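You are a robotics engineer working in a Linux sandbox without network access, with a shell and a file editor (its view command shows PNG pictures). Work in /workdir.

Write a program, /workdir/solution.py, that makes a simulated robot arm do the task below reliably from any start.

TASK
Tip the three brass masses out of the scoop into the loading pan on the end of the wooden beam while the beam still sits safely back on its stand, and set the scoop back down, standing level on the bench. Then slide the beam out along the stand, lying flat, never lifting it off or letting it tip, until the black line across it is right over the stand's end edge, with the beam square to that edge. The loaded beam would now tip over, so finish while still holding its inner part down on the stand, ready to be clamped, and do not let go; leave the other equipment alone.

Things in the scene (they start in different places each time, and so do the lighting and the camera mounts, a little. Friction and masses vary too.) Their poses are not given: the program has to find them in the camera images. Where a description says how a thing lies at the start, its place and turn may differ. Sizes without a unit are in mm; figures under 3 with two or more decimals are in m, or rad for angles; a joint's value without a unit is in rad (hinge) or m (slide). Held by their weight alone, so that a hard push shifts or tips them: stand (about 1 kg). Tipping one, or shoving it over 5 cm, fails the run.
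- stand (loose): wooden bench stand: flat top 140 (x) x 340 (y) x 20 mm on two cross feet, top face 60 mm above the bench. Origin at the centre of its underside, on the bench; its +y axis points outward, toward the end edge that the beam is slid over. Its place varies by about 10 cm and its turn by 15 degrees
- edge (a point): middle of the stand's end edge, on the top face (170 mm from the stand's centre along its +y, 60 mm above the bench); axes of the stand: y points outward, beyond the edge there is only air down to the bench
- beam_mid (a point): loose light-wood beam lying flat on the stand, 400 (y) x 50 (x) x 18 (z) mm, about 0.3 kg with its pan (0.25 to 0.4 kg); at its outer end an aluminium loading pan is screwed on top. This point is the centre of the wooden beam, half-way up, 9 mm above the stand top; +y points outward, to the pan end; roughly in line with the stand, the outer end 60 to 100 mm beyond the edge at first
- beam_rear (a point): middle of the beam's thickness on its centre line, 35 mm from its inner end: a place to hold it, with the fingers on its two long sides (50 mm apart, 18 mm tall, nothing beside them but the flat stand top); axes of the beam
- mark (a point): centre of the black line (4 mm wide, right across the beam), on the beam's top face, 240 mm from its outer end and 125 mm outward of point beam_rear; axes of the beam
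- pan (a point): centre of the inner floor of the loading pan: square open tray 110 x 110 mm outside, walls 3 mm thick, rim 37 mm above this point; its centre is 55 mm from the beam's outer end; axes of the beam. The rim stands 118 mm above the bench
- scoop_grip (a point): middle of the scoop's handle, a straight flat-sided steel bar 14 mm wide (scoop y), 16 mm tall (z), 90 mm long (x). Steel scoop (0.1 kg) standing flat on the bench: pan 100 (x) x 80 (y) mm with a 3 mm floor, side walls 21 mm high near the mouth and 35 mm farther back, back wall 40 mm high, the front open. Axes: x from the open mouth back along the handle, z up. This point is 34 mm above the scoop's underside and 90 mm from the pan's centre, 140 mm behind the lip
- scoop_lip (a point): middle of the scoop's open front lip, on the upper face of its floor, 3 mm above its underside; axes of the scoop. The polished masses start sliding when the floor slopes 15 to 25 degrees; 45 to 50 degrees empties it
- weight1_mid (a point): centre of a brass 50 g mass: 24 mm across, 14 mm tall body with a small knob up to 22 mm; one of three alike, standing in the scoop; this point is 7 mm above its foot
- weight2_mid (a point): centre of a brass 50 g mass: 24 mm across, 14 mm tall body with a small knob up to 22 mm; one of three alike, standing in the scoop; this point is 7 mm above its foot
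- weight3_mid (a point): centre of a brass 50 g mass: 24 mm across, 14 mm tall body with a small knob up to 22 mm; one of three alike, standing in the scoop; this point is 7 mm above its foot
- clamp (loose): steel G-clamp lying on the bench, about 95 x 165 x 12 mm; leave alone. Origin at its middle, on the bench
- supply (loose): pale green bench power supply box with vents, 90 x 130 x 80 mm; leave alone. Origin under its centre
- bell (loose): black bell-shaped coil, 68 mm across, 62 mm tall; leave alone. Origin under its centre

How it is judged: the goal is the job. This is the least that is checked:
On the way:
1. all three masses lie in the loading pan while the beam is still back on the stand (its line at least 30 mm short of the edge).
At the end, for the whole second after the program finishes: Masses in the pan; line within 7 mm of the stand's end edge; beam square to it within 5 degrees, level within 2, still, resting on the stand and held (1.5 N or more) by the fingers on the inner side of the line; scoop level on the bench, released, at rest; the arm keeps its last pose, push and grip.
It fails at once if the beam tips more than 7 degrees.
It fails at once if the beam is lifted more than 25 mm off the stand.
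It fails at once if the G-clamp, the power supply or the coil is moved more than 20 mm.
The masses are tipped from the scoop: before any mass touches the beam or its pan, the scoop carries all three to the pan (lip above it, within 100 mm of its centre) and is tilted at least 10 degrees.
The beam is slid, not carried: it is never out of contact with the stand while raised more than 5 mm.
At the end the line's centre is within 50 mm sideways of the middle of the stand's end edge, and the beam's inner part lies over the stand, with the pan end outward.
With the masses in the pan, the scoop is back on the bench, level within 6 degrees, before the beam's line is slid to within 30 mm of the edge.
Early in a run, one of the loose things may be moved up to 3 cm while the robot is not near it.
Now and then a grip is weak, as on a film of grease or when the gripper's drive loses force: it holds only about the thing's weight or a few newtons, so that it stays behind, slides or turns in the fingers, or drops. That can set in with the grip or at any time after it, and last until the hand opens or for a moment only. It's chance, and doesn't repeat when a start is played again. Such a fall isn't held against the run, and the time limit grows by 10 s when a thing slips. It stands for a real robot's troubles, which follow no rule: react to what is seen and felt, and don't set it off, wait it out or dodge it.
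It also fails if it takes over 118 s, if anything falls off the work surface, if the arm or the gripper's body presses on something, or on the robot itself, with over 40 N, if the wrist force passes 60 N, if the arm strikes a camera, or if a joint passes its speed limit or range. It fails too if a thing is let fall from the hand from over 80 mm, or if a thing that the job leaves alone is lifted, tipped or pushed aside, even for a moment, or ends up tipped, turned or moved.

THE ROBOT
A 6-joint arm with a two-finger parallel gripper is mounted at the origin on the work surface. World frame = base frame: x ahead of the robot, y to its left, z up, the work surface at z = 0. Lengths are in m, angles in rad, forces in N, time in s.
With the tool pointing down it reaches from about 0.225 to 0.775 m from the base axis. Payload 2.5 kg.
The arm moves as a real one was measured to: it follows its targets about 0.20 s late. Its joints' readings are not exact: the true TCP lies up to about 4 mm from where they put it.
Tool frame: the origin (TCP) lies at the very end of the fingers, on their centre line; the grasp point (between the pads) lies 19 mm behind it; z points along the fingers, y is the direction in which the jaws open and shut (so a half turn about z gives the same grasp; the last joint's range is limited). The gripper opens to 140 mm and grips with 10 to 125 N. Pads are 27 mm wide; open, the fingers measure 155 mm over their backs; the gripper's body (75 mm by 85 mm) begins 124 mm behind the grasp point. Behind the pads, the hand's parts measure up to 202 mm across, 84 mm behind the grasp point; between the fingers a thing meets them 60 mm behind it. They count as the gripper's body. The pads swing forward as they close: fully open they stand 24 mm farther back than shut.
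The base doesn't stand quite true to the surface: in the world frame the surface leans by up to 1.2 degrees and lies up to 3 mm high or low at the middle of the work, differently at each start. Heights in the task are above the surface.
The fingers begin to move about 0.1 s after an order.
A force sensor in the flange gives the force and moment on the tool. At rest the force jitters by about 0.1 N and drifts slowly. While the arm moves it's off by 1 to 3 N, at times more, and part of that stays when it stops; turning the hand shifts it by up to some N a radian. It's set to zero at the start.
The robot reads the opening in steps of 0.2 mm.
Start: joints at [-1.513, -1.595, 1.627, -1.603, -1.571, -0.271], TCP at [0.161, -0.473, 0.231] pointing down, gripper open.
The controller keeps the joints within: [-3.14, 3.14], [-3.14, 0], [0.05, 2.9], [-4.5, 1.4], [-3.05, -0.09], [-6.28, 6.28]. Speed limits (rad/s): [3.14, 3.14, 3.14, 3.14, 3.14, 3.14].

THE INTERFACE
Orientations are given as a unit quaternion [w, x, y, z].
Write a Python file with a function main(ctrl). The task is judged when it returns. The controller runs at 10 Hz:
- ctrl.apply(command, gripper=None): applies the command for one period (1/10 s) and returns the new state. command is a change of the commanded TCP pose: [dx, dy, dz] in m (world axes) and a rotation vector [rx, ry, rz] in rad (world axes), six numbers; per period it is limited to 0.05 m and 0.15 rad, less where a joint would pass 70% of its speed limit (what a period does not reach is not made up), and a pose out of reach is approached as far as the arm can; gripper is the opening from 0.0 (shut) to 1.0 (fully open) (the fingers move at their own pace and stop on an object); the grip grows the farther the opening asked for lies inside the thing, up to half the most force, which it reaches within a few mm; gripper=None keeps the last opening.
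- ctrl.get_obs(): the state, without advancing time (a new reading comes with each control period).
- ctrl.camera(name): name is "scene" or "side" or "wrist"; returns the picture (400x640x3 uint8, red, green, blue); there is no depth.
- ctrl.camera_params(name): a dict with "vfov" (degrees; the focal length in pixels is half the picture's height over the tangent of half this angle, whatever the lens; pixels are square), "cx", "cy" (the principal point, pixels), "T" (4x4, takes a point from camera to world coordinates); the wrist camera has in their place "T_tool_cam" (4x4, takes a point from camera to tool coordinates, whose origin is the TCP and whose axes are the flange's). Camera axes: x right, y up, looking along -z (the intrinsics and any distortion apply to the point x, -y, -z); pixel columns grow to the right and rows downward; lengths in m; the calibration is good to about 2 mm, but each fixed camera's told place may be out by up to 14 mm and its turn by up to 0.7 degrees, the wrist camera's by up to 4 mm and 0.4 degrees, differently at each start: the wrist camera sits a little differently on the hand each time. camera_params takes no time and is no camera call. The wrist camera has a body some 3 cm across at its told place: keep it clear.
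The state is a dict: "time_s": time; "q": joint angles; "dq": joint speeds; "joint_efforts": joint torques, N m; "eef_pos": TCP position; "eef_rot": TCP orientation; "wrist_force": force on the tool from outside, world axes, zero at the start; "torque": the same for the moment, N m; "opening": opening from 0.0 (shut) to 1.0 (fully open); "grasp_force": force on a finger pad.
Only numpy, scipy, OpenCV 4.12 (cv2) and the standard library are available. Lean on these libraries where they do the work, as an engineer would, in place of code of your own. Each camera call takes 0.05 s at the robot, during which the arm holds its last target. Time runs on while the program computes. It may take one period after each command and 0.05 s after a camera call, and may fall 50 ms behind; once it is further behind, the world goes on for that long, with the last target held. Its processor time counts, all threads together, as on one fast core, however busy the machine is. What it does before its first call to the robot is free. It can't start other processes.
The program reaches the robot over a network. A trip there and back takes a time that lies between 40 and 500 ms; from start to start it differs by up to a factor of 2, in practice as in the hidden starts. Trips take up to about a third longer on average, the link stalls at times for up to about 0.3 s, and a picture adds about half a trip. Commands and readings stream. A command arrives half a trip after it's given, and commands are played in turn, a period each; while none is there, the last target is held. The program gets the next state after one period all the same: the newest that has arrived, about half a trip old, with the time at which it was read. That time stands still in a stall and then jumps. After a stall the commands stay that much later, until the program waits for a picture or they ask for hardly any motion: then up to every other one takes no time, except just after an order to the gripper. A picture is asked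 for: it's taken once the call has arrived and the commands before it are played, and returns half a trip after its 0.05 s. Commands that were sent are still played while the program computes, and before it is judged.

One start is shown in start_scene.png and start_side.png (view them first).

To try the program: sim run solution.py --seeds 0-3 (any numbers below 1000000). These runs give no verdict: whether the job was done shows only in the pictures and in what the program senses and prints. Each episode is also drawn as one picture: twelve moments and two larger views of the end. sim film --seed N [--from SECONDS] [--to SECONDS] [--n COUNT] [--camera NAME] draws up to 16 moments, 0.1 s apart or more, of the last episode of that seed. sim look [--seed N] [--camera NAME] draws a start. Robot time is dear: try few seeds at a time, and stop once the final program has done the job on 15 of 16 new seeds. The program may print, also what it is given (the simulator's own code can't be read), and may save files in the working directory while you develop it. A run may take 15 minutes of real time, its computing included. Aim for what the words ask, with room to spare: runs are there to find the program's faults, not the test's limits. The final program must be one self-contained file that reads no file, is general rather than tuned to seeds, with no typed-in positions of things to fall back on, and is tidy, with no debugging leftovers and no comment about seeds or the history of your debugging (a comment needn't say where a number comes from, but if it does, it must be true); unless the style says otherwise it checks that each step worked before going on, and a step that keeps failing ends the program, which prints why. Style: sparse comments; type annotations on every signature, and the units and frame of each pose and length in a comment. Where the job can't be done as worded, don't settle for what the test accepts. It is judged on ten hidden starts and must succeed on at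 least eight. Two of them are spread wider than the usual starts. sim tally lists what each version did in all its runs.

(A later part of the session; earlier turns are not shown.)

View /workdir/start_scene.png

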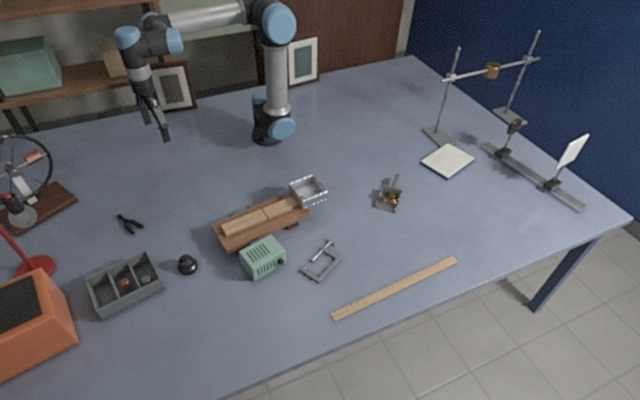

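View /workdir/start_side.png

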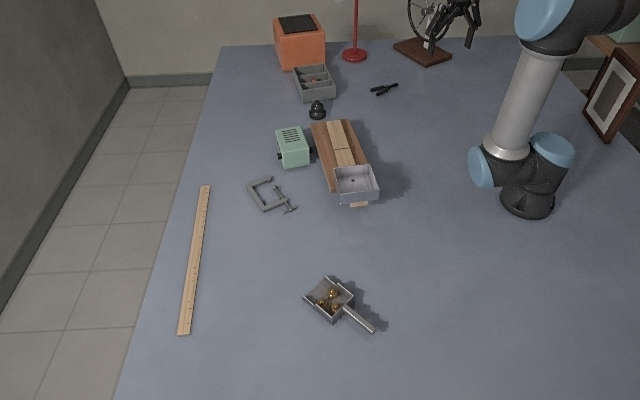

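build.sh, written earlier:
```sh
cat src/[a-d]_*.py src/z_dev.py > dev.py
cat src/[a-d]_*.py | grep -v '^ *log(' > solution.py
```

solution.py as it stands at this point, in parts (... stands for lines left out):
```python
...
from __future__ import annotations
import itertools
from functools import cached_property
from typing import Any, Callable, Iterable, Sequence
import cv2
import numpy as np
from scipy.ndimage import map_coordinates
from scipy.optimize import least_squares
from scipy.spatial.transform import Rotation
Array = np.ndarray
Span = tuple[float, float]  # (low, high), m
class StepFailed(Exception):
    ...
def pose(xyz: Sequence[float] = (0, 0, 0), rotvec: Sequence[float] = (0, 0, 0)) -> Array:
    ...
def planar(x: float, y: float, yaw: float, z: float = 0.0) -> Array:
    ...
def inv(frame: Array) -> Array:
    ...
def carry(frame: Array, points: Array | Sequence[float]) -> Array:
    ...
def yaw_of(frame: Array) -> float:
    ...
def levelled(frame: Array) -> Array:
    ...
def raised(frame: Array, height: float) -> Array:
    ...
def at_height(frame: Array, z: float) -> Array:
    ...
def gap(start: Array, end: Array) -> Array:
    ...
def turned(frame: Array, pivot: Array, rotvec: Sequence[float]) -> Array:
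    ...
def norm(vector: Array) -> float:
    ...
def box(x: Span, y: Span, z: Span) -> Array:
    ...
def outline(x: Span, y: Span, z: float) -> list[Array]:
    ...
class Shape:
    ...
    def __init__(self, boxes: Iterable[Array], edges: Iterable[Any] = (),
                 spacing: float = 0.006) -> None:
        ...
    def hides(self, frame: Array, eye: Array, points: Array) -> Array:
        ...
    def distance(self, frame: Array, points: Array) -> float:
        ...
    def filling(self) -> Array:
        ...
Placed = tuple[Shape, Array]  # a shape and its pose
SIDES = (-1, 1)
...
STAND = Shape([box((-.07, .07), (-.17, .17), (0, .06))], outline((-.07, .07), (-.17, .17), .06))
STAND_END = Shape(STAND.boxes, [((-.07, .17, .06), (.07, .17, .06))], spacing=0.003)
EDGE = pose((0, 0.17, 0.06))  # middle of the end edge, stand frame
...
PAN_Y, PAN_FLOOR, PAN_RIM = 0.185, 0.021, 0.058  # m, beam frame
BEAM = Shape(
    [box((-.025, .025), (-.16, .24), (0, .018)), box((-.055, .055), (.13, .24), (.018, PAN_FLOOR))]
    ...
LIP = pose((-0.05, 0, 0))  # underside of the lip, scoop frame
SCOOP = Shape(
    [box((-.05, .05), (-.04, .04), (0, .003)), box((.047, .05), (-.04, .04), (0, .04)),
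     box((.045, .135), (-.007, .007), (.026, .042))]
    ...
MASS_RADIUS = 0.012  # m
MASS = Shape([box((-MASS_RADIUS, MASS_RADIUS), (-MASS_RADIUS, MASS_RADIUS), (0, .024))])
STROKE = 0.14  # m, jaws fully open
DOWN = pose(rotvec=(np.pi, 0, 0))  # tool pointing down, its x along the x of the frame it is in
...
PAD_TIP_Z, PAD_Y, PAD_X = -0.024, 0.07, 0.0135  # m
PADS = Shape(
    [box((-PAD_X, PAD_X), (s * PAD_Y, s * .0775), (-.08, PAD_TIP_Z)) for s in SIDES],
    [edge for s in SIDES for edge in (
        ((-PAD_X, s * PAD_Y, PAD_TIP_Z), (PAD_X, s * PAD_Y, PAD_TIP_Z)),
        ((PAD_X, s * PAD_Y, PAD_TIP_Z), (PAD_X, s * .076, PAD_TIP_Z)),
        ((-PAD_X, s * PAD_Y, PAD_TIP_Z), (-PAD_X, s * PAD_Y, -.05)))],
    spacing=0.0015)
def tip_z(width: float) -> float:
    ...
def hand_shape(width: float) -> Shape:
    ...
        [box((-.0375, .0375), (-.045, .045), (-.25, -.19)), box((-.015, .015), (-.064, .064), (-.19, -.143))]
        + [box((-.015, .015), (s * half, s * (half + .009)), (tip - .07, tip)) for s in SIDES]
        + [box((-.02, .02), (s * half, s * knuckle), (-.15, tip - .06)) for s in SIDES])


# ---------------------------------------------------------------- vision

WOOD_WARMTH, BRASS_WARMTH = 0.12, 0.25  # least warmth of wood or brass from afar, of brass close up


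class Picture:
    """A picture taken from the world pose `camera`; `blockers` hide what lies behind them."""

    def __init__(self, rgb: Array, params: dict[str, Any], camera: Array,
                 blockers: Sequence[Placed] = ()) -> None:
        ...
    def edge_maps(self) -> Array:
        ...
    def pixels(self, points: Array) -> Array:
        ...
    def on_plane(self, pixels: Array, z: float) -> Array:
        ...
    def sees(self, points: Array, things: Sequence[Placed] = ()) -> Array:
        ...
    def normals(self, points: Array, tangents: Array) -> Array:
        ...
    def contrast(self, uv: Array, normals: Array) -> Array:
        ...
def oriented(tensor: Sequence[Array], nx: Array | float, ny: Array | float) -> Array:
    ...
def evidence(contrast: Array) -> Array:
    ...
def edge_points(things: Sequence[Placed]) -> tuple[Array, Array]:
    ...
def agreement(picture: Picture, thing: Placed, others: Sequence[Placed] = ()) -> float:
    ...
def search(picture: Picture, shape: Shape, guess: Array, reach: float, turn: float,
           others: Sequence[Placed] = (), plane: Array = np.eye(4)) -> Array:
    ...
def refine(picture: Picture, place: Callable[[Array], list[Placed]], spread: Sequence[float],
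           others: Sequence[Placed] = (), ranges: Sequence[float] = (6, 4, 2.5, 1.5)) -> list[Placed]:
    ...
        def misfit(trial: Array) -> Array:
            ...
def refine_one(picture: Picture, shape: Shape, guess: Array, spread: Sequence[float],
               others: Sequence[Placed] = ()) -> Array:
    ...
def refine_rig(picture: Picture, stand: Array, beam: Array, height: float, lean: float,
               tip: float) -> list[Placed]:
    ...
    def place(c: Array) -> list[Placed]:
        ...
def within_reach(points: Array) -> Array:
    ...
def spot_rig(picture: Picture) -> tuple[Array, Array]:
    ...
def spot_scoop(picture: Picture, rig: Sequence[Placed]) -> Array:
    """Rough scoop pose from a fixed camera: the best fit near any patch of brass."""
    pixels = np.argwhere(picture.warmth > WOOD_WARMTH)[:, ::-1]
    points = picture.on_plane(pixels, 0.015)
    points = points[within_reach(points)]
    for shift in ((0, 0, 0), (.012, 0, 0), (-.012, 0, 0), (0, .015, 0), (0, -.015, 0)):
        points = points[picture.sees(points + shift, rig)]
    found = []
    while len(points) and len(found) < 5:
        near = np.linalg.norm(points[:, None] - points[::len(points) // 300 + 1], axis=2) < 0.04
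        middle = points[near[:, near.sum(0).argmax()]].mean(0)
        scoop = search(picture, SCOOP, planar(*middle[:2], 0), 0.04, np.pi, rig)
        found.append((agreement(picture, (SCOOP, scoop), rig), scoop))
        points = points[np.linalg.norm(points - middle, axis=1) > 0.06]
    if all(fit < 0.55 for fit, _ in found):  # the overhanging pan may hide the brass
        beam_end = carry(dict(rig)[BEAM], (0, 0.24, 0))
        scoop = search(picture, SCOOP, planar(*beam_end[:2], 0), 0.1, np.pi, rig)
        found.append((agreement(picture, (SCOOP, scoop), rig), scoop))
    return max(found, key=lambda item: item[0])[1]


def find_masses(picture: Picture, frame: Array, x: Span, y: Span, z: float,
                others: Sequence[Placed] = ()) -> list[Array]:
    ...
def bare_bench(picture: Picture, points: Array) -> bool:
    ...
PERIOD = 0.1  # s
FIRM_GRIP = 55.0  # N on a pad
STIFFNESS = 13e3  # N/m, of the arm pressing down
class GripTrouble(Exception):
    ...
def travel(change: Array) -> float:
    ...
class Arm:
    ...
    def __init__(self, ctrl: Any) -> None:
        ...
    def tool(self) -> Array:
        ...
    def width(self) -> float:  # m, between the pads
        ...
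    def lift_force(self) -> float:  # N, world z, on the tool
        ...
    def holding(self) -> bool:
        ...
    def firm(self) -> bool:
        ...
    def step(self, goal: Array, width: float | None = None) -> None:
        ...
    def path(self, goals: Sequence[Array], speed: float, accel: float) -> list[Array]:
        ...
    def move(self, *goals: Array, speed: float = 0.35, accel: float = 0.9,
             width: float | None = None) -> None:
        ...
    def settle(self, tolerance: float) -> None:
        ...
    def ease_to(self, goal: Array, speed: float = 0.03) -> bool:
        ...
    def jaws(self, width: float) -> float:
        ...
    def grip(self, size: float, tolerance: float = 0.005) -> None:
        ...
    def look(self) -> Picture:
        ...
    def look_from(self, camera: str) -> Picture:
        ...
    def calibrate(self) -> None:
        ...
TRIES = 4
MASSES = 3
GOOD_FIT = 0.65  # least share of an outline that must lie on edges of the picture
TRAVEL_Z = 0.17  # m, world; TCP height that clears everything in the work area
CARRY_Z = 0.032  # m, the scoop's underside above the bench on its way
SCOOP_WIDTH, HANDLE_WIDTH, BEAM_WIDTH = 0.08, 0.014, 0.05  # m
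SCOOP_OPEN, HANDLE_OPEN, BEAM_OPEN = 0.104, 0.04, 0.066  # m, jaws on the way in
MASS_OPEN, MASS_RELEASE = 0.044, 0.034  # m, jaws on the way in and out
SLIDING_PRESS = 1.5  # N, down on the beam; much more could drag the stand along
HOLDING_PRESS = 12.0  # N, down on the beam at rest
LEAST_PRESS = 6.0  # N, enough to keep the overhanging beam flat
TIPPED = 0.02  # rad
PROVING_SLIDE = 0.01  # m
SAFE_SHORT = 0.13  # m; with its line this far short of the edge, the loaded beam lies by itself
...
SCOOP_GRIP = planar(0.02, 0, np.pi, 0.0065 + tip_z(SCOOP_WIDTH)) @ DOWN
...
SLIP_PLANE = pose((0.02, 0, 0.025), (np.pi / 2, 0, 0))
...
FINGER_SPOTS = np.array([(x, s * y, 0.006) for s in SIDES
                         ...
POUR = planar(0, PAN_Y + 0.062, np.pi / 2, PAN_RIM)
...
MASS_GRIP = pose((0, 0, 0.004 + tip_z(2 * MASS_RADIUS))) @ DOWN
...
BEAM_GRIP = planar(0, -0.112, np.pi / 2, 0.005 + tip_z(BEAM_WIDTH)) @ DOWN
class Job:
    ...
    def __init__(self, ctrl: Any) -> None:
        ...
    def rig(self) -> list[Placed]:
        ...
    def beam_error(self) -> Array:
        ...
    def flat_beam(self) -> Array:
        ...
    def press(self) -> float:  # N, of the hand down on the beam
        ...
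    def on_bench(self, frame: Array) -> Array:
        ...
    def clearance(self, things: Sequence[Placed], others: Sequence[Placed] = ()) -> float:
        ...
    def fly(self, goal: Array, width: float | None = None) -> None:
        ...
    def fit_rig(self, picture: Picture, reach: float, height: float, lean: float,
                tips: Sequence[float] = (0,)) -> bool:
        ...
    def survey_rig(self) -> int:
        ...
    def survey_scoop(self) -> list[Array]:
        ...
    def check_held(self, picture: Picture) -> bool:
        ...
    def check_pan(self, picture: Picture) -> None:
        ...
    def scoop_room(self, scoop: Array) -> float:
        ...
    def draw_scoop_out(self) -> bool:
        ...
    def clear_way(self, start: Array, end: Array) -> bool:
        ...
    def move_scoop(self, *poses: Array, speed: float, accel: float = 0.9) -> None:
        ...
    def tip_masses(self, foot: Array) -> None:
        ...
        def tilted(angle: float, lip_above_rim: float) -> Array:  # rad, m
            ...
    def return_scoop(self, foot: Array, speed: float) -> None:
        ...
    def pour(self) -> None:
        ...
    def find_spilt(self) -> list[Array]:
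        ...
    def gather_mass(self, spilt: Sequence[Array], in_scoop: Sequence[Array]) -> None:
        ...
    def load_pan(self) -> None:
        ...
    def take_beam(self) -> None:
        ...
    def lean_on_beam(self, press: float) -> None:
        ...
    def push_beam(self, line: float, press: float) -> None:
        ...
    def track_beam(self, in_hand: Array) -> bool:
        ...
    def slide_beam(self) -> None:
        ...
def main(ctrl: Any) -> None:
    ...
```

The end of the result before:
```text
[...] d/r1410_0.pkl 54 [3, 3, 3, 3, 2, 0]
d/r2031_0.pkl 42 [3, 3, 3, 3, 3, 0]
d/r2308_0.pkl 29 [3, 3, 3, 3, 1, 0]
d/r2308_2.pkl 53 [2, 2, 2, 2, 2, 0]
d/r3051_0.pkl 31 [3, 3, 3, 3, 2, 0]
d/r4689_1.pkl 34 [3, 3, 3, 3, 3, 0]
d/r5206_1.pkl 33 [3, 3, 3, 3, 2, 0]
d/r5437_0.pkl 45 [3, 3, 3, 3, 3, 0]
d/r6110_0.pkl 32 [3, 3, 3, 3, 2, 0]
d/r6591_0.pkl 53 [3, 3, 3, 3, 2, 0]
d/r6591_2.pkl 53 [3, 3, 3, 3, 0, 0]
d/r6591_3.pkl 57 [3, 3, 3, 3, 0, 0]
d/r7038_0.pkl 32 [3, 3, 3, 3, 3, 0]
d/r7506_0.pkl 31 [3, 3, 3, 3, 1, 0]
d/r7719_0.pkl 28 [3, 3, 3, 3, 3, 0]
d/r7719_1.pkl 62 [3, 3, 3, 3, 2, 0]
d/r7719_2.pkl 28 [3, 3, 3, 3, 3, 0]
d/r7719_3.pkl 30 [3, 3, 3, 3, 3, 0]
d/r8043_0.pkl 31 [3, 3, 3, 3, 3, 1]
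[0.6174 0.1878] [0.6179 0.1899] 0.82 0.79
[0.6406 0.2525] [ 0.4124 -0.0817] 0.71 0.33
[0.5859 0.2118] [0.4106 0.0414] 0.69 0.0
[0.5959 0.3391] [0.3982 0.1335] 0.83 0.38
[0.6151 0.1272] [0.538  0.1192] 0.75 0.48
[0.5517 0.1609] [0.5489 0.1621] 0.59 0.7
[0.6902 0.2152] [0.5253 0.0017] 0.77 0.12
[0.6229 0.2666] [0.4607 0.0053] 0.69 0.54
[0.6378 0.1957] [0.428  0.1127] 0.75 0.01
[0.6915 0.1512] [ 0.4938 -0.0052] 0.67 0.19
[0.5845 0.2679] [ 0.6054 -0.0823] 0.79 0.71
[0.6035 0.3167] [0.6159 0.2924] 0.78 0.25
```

```bash
cd /workdir; sed -i 's/BRASS_WARMTH = 0.12, 0.25/BRASS_WARMTH = 0.12, 0.22/; s/fit < 0.55 for fit/fit < 0.45 for fit/' src/b_vision.py; sh build.sh; cat > ends.py <<'E'
import sys,glob,cv2,numpy as np,os
ims=[]
for s in sys.argv[1:]:
    f=max(glob.glob(f'pics/film_*_{s}.png'),key=os.path.getmtime); a=cv2.imread(f)[675:]
    a=np.hstack([a[:,110:490],a[:,740:1120]]); cv2.putText(a,s,(5,25),0,.8,(0,255,255),2); ims.append(a)
cv2.imwrite('m.png',np.vstack([np.hstack(ims[i:i+2]) for i in range(0,len(ims),2)]))
E
sim run solution.py --seeds 100-105 | grep -v -e drawn -e printed; python3 ends.py 100 101 102 103 104 105
```

View /workdir/m.png

```text
seed 100: ran (78.41 s, 1.37 s of it while the program computed)
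  peaks (forces smoothed over 0.04 s; joint_speed as a share of its limit): {'wrist_N': 11.18, 'joint_speed': 0.49}
    scoop: the grip has gone weak
    scoop: the grip has gone weak
    done: line -1.4 mm from the edge, -0.1 degrees from square, tipped 0.0 degrees, held down with 10.6 N
seed 101: ran (61.3 s, 1.3 s of it while the program computed)
  peaks (forces smoothed over 0.04 s; joint_speed as a share of its limit): {'wrist_N': 10.16, 'joint_speed': 0.48}
    scoop: the grip has gone weak
    done: line -0.5 mm from the edge, +0.1 degrees from square, tipped 0.2 degrees, held down with 8.8 N
seed 102: ran (72.13 s, 1.52 s of it while the program computed)
  peaks (forces smoothed over 0.04 s; joint_speed as a share of its limit): {'wrist_N': 11.05, 'joint_speed': 0.49}
    beam: taking a fresh grip
    beam: taking a fresh grip
    done: line +0.2 mm from the edge, -0.2 degrees from square, tipped 0.1 degrees, held down with 10.0 N
seed 103: ran (61.68 s, 1.18 s of it while the program computed)
  peaks (forces smoothed over 0.04 s; joint_speed as a share of its limit): {'wrist_N': 10.91, 'joint_speed': 0.55}
    done: line -1.9 mm from the edge, +0.2 degrees from square, tipped 0.1 degrees, held down with 10.2 N
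seed 104: ran (50.21 s, 1.02 s of it while the program computed)
  peaks (forces smoothed over 0.04 s; joint_speed as a share of its limit): {'wrist_N': 11.56, 'joint_speed': 0.47}
    done: line +0.7 mm from the edge, -0.1 degrees from square, tipped 0.2 degrees, held down with 10.3 N
seed 105: ran (45.04 s, 1.13 s of it while the program computed)
  peaks (forces smoothed over 0.04 s; joint_speed as a share of its limit): {'wrist_N': 9.54, 'joint_speed': 0.44}
    done: line +0.0 mm from the edge, -0.0 degrees from square, tipped 0.3 degrees, held down with 7.1 N
6 run
```

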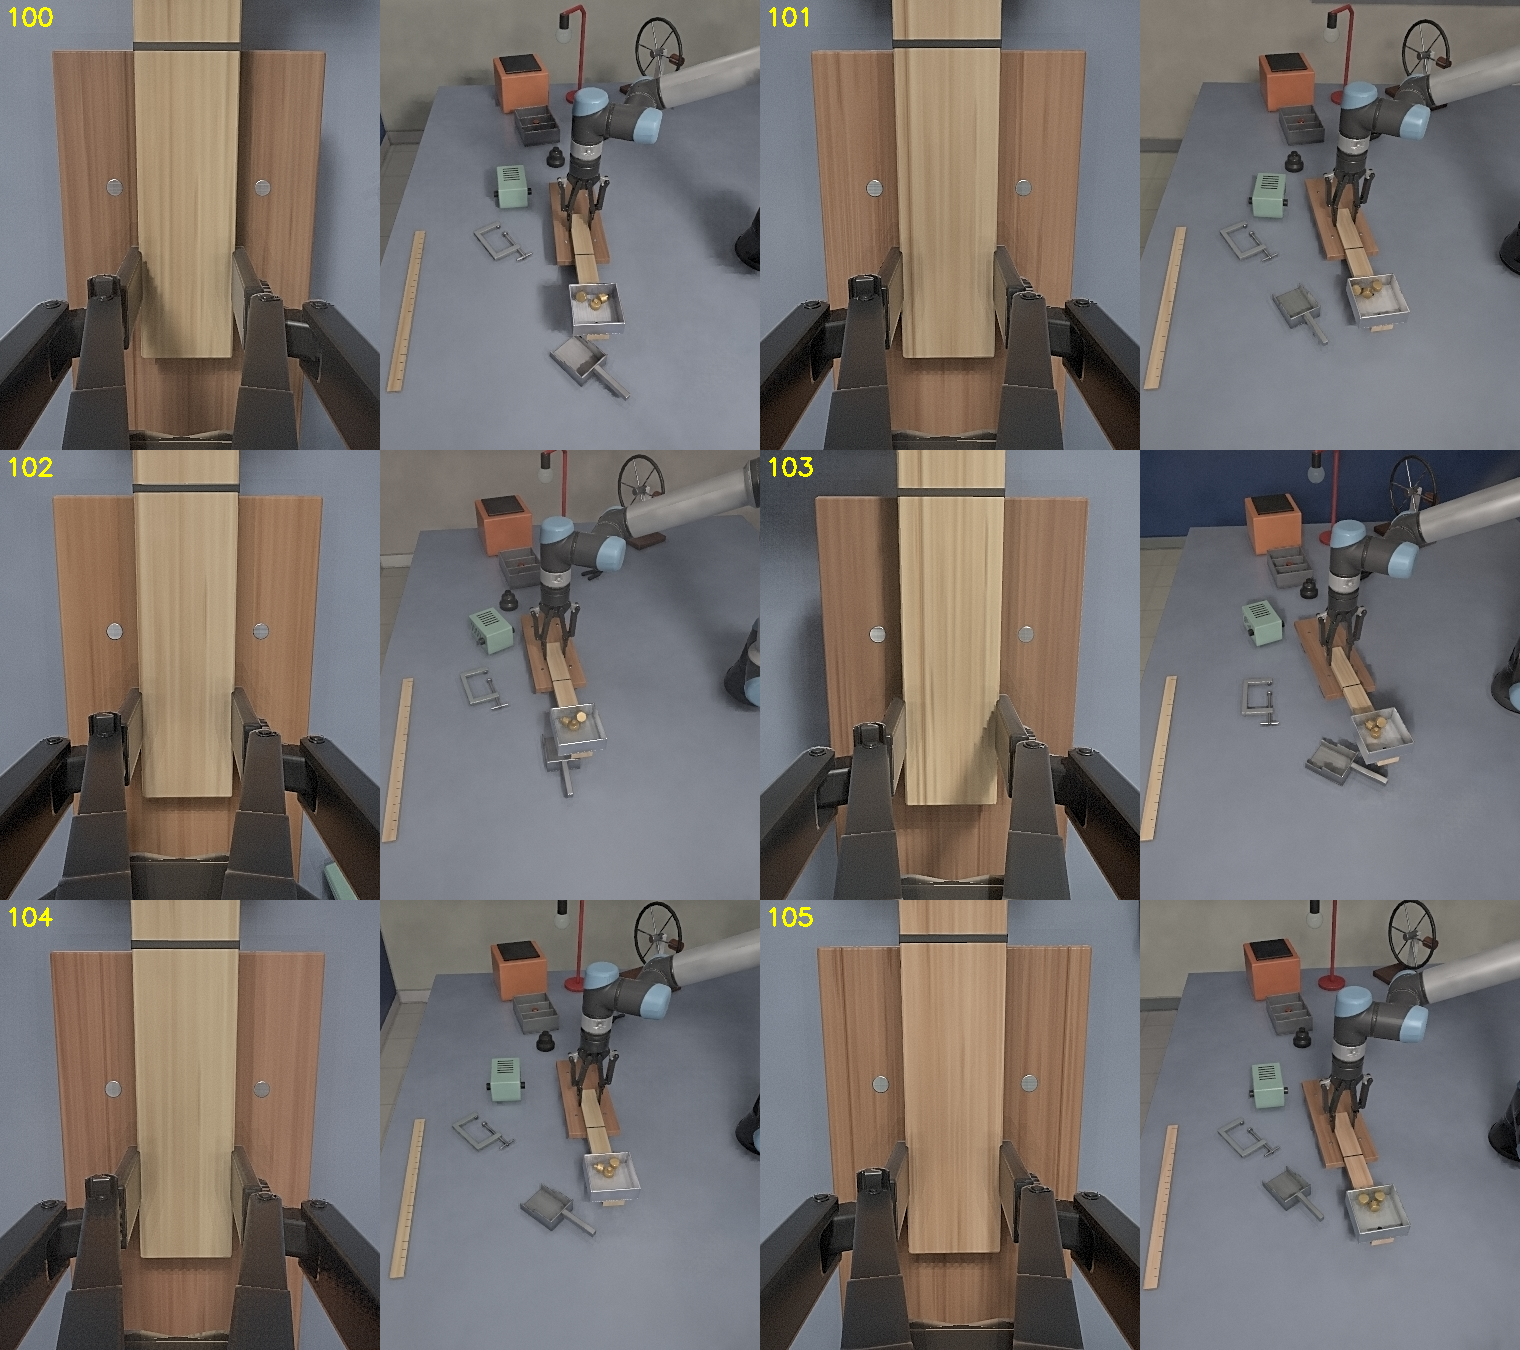

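```bash
cd /workdir; sim run dev.py --seeds 102 | grep -v -e ' give '; sim film --seed 102 --help >/dev/null
```

```text
seed 102: ran (56.32 s, 1.14 s of it while the program computed)
  peaks (forces smoothed over 0.04 s; joint_speed as a share of its limit): {'wrist_N': 8.78, 'joint_speed': 0.49}
  printed:
      4.8 rig (561.8 -172.1 -4.9 | 0.68 -0.62 4.61) (5.2 -160.6 1.6 | -0.00 0.00 0.45) 0.922 0.964 0.200
      8.1 scoop (570.3 98.9 -1.7 | 0.06 -1.02 92.44) (30.2 269.4 -0.2 | -0.01 0.00 87.84) 0.863
      8.1 count 0 3 0.000 False
     17.1 scoop (570.0 179.2 -0.4 | 0.05 -1.01 92.54) (36.4 349.5 0.0 | -0.01 0.01 87.93) 0.921
     17.1 count 0 3 0.050 False
     23.3 held (-0.5 0.0 1.1 | 0.02 -0.08 -0.06) 0.907 0.003
     26.0 held (-0.1 -0.0 0.8 | 0.09 -0.74 0.05) 0.876 0.003
     26.1 pan (-0.0 1.6 -0.1 | 0.00 -0.00 -0.28) 0.577 0.731
     32.9 held (-0.5 0.0 0.9 | 0.14 0.28 0.01) 0.905 0.003
     38.0 scoop (570.4 179.8 -1.2 | 0.06 -1.03 92.63) (36.8 350.1 -0.8 | -0.00 0.00 88.03) 0.907
     41.3 rig (562.2 -171.7 -4.1 | 0.76 -0.96 4.53) (5.2 -161.3 0.8 | -0.00 0.00 0.38) 0.934 0.958 -0.059
     41.3 count 3 0 0.051 False
     44.8 rig (561.2 -172.7 -4.0 | 0.74 -0.96 4.55) (4.8 -161.9 -0.1 | -0.00 0.00 0.39) 0.943 0.967 0.139
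     47.6 gripped 5.350
     49.8 rig (561.0 -172.2 -4.3 | 0.74 -0.96 4.54) (4.9 -153.3 -0.0 | -0.24 0.00 0.14) 0.910 0.969 7.813
     54.8 rig (561.9 -172.7 -4.4 | 0.73 -0.96 4.57) (-0.6 0.7 -0.5 | -0.57 -0.00 -0.09) 0.922 0.973 7.575
    done: line +0.7 mm from the edge, -0.1 degrees from square, tipped 0.3 degrees, held down with 7.6 N
    saved d/r6173_0.pkl
    grip force drops: []
seed 102 drawn, picture: /workdir/pics/film_58_102.png
1 run
```

```bash
cd /workdir; sim run solution.py --seeds 106-111 | grep -v -e drawn -e printed; python3 ends.py 106 107 108 109 110 111
```

View /workdir/m.png

```text
seed 106: ran (52.85 s, 1.0 s of it while the program computed)
  peaks (forces smoothed over 0.04 s; joint_speed as a share of its limit): {'wrist_N': 8.66, 'joint_speed': 0.45}
    done: line -1.4 mm from the edge, +0.1 degrees from square, tipped 0.4 degrees, held down with 6.4 N
seed 107: ran (51.21 s, 1.02 s of it while the program computed)
  peaks (forces smoothed over 0.04 s; joint_speed as a share of its limit): {'wrist_N': 8.95, 'joint_speed': 0.59}
    done: line +0.3 mm from the edge, -0.3 degrees from square, tipped 0.0 degrees, held down with 6.3 N
seed 108: ran (51.96 s, 1.18 s of it while the program computed)
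  peaks (forces smoothed over 0.04 s; joint_speed as a share of its limit): {'wrist_N': 11.86, 'joint_speed': 0.49}
    beam: taking a fresh grip
    done: line +1.1 mm from the edge, -0.0 degrees from square, tipped 0.0 degrees, held down with 10.9 N
seed 109: ran (54.98 s, 1.1 s of it while the program computed)
  peaks (forces smoothed over 0.04 s; joint_speed as a share of its limit): {'wrist_N': 11.97, 'joint_speed': 0.53}
    beam: the grip has gone weak
    beam: taking a fresh grip
    done: line -0.3 mm from the edge, -0.3 degrees from square, tipped 0.2 degrees, held down with 11.4 N
seed 110: ran (51.69 s, 1.02 s of it while the program computed)
  peaks (forces smoothed over 0.04 s; joint_speed as a share of its limit): {'wrist_N': 9.96, 'joint_speed': 0.52}
    done: line +0.1 mm from the edge, -0.1 degrees from square, tipped 0.2 degrees, held down with 6.4 N
seed 111: ran (44.02 s, 1.03 s of it while the program computed)
  peaks (forces smoothed over 0.04 s; joint_speed as a share of its limit): {'wrist_N': 9.24, 'joint_speed': 0.5}
    done: line +1.8 mm from the edge, -0.1 degrees from square, tipped 0.3 degrees, held down with 8.1 N
6 run
```

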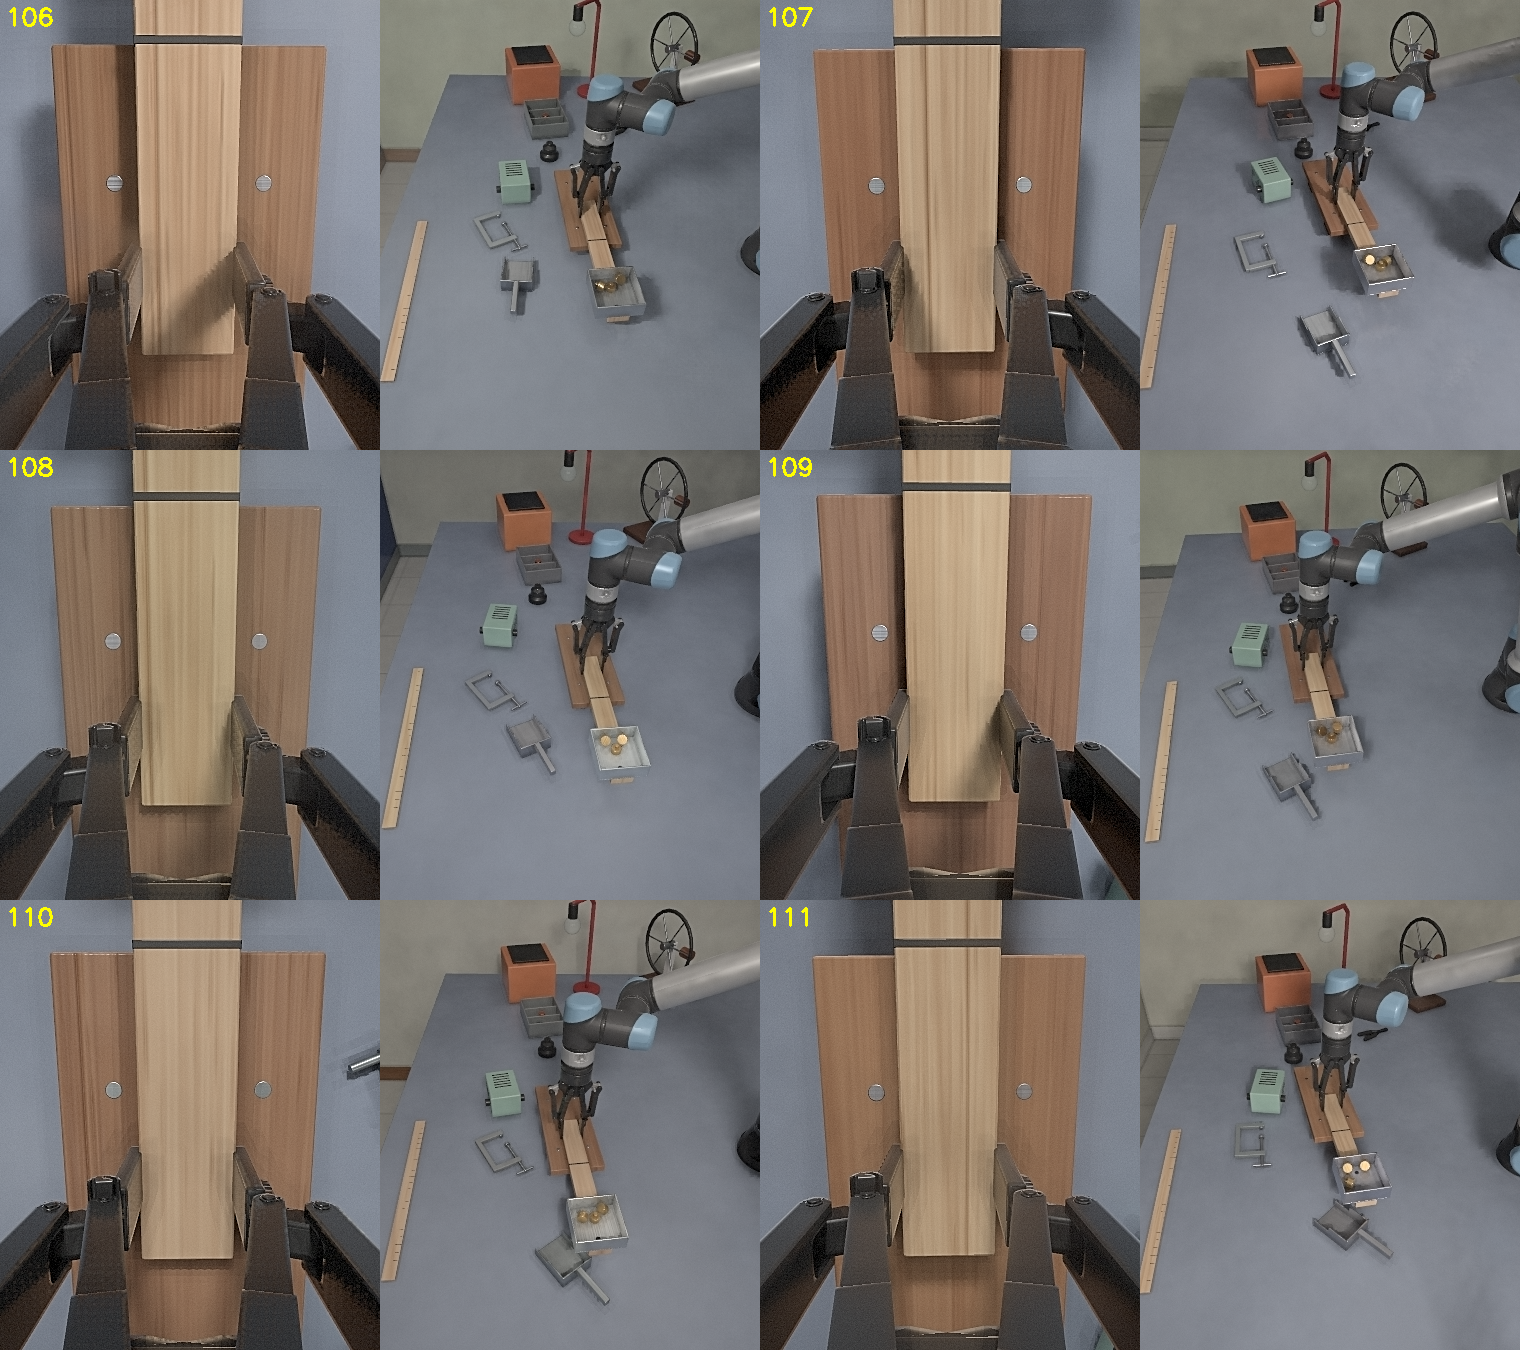

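```bash
cd /workdir; sim run solution.py --seeds 112-115 | grep -v -e drawn -e printed; python3 ends.py 112 113 114 115; sim tally | tail -8; grep -n -i -e 'log(' -e seed -e pickle -e 'open(' solution.py; python3 - <<'E'
import ast
t=ast.parse(open('/workdir/solution.py').read())
for n in ast.walk(t):
    if isinstance(n,ast.FunctionDef):
        if n.returns is None or any(a.annotation is None and a.arg!='self' for a in n.args.args+n.args.kwonlyargs): print('unannotated',n.name)
E
wc -l solution.py
```

View /workdir/m.png

```text
seed 112: ran (58.47 s, 1.39 s of it while the program computed)
  peaks (forces smoothed over 0.04 s; joint_speed as a share of its limit): {'wrist_N': 11.55, 'joint_speed': 0.47}
    beam: taking a fresh grip
    beam: the grip has gone weak
    beam: taking a fresh grip
    done: line -1.0 mm from the edge, -0.0 degrees from square, tipped 0.2 degrees, held down with 10.5 N
seed 113: ran (51.49 s, 1.05 s of it while the program computed)
  peaks (forces smoothed over 0.04 s; joint_speed as a share of its limit): {'wrist_N': 15.44, 'joint_speed': 0.53}
    done: line -2.8 mm from the edge, +0.4 degrees from square, tipped 0.0 degrees, held down with 14.3 N
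seed 114: ran (46.52 s, 1.11 s of it while the program computed)
  peaks (forces smoothed over 0.04 s; joint_speed as a share of its limit): {'wrist_N': 11.09, 'joint_speed': 0.54}
    done: line -2.0 mm from the edge, +0.0 degrees from square, tipped 0.1 degrees, held down with 10.0 N
seed 115: ran (51.53 s, 1.14 s of it while the program computed)
  peaks (forces smoothed over 0.04 s; joint_speed as a share of its limit): {'wrist_N': 10.46, 'joint_speed': 0.47}
    done: line +1.9 mm from the edge, +0.3 degrees from square, tipped 0.3 degrees, held down with 8.9 N
4 run
version 10, i1.py: 1 runs, on seeds 7; peak wrist force 61 N, highest fall 81 mm, largest shift of a thing to be left alone 0 mm
version 11, i2.py: 1 runs, on seeds 4; peak wrist force 11 N, highest fall 114 mm, largest shift of a thing to be left alone 0 mm
version 12, i1.py: 1 runs, on seeds 7; peak wrist force 35 N, highest fall 93 mm, largest shift of a thing to be left alone 0 mm
version 13, i3.py: 1 runs, on seeds 4; peak wrist force 61 N, highest fall 17 mm, largest shift of a thing to be left alone 0 mm
version 14, i3.py: 1 runs, on seeds 4; peak wrist force 12 N, highest fall 16 mm, largest shift of a thing to be left alone 0 mm
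version 15, dev.py: 6 runs, on seeds 1,8-12; peak wrist force 13 N, highest fall 17 mm, largest shift of a thing to be left alone 0 mm
version 16, solution.py as it stands: 16 runs, on seeds 100-115; peak wrist force 15 N, highest fall 16 mm, largest shift of a thing to be left alone 0 mm
version 17, dev.py: 1 runs, on seeds 102; peak wrist force 9 N, highest fall 14 mm, largest shift of a thing to be left alone 0 mm
210:        channels = cv2.transform(cv2.log(smooth + 30), mix)
1045 solution.py
```

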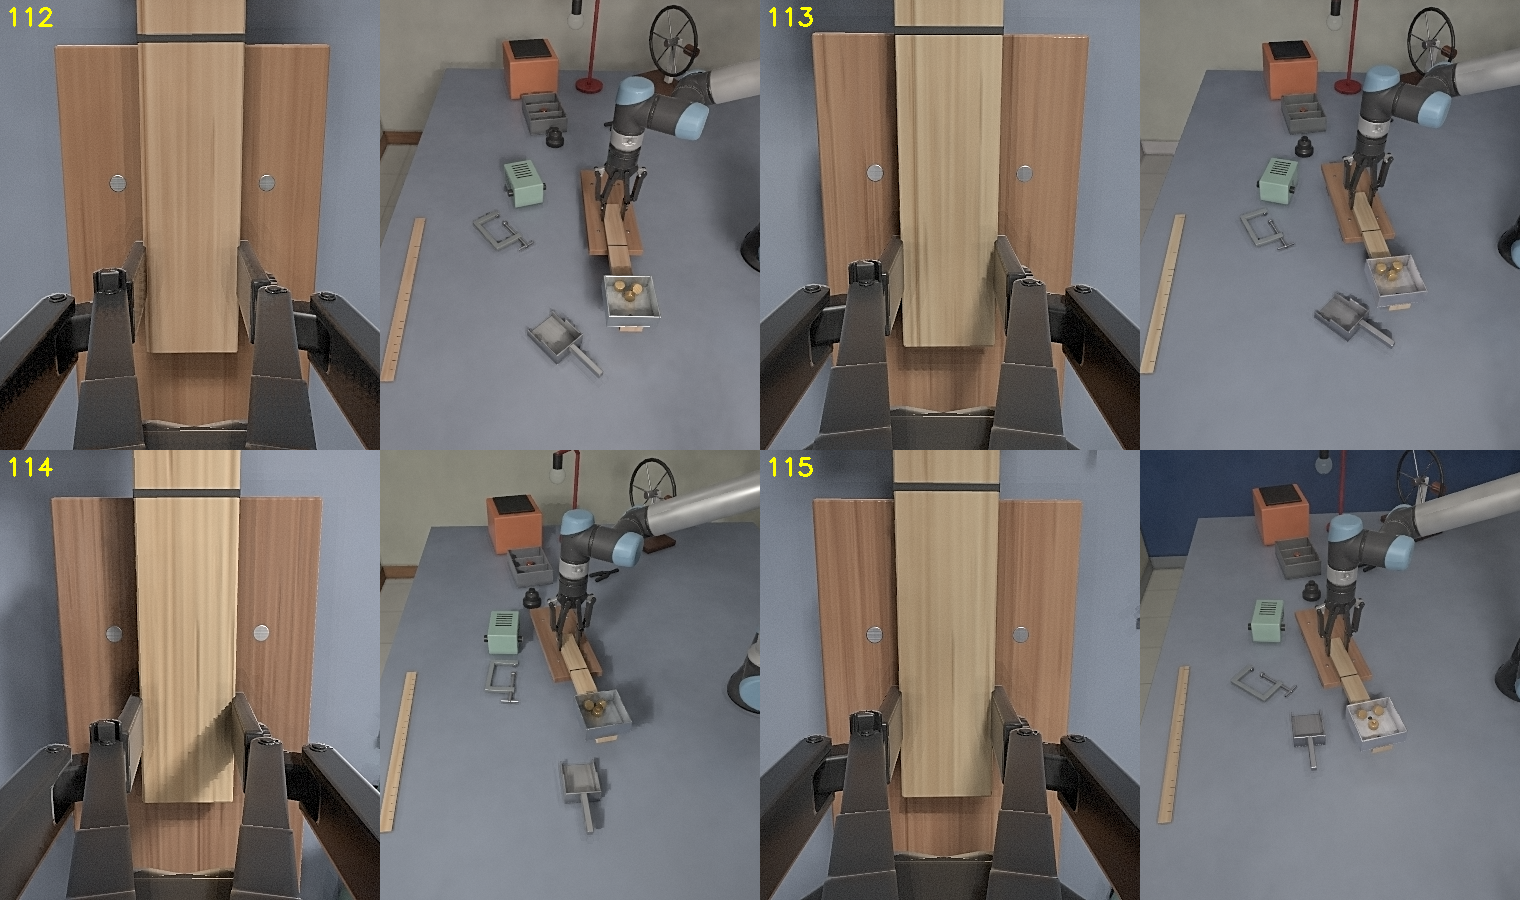

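```bash
cd /workdir; sim tally; cmp <(cat src/[a-d]_*.py | grep -v '^ *log(') solution.py && echo same
```

```text
versions 1-5: 28 runs
version 6, dev.py: 2 runs, on seeds 0-1; peak wrist force 61 N, highest fall 15 mm, largest shift of a thing to be left alone 0 mm
version 7, touch.py: 3 runs, on seeds 0-2; peak wrist force 30 N, highest fall 0 mm, largest shift of a thing to be left alone 0 mm
version 8, dev.py: 3 runs, on seeds 1-3; peak wrist force 60 N, highest fall 16 mm, largest shift of a thing to be left alone 0 mm
version 9, dev.py: 4 runs, on seeds 4-7; peak wrist force 11 N, highest fall 17 mm, largest shift of a thing to be left alone 0 mm
version 10, i1.py: 1 runs, on seeds 7; peak wrist force 61 N, highest fall 81 mm, largest shift of a thing to be left alone 0 mm
version 11, i2.py: 1 runs, on seeds 4; peak wrist force 11 N, highest fall 114 mm, largest shift of a thing to be left alone 0 mm
version 12, i1.py: 1 runs, on seeds 7; peak wrist force 35 N, highest fall 93 mm, largest shift of a thing to be left alone 0 mm
version 13, i3.py: 1 runs, on seeds 4; peak wrist force 61 N, highest fall 17 mm, largest shift of a thing to be left alone 0 mm
version 14, i3.py: 1 runs, on seeds 4; peak wrist force 12 N, highest fall 16 mm, largest shift of a thing to be left alone 0 mm
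version 15, dev.py: 6 runs, on seeds 1,8-12; peak wrist force 13 N, highest fall 17 mm, largest shift of a thing to be left alone 0 mm
version 16, solution.py as it stands: 16 runs, on seeds 100-115; peak wrist force 15 N, highest fall 16 mm, largest shift of a thing to be left alone 0 mm
version 17, dev.py: 1 runs, on seeds 102; peak wrist force 9 N, highest fall 14 mm, largest shift of a thing to be left alone 0 mm
same
```

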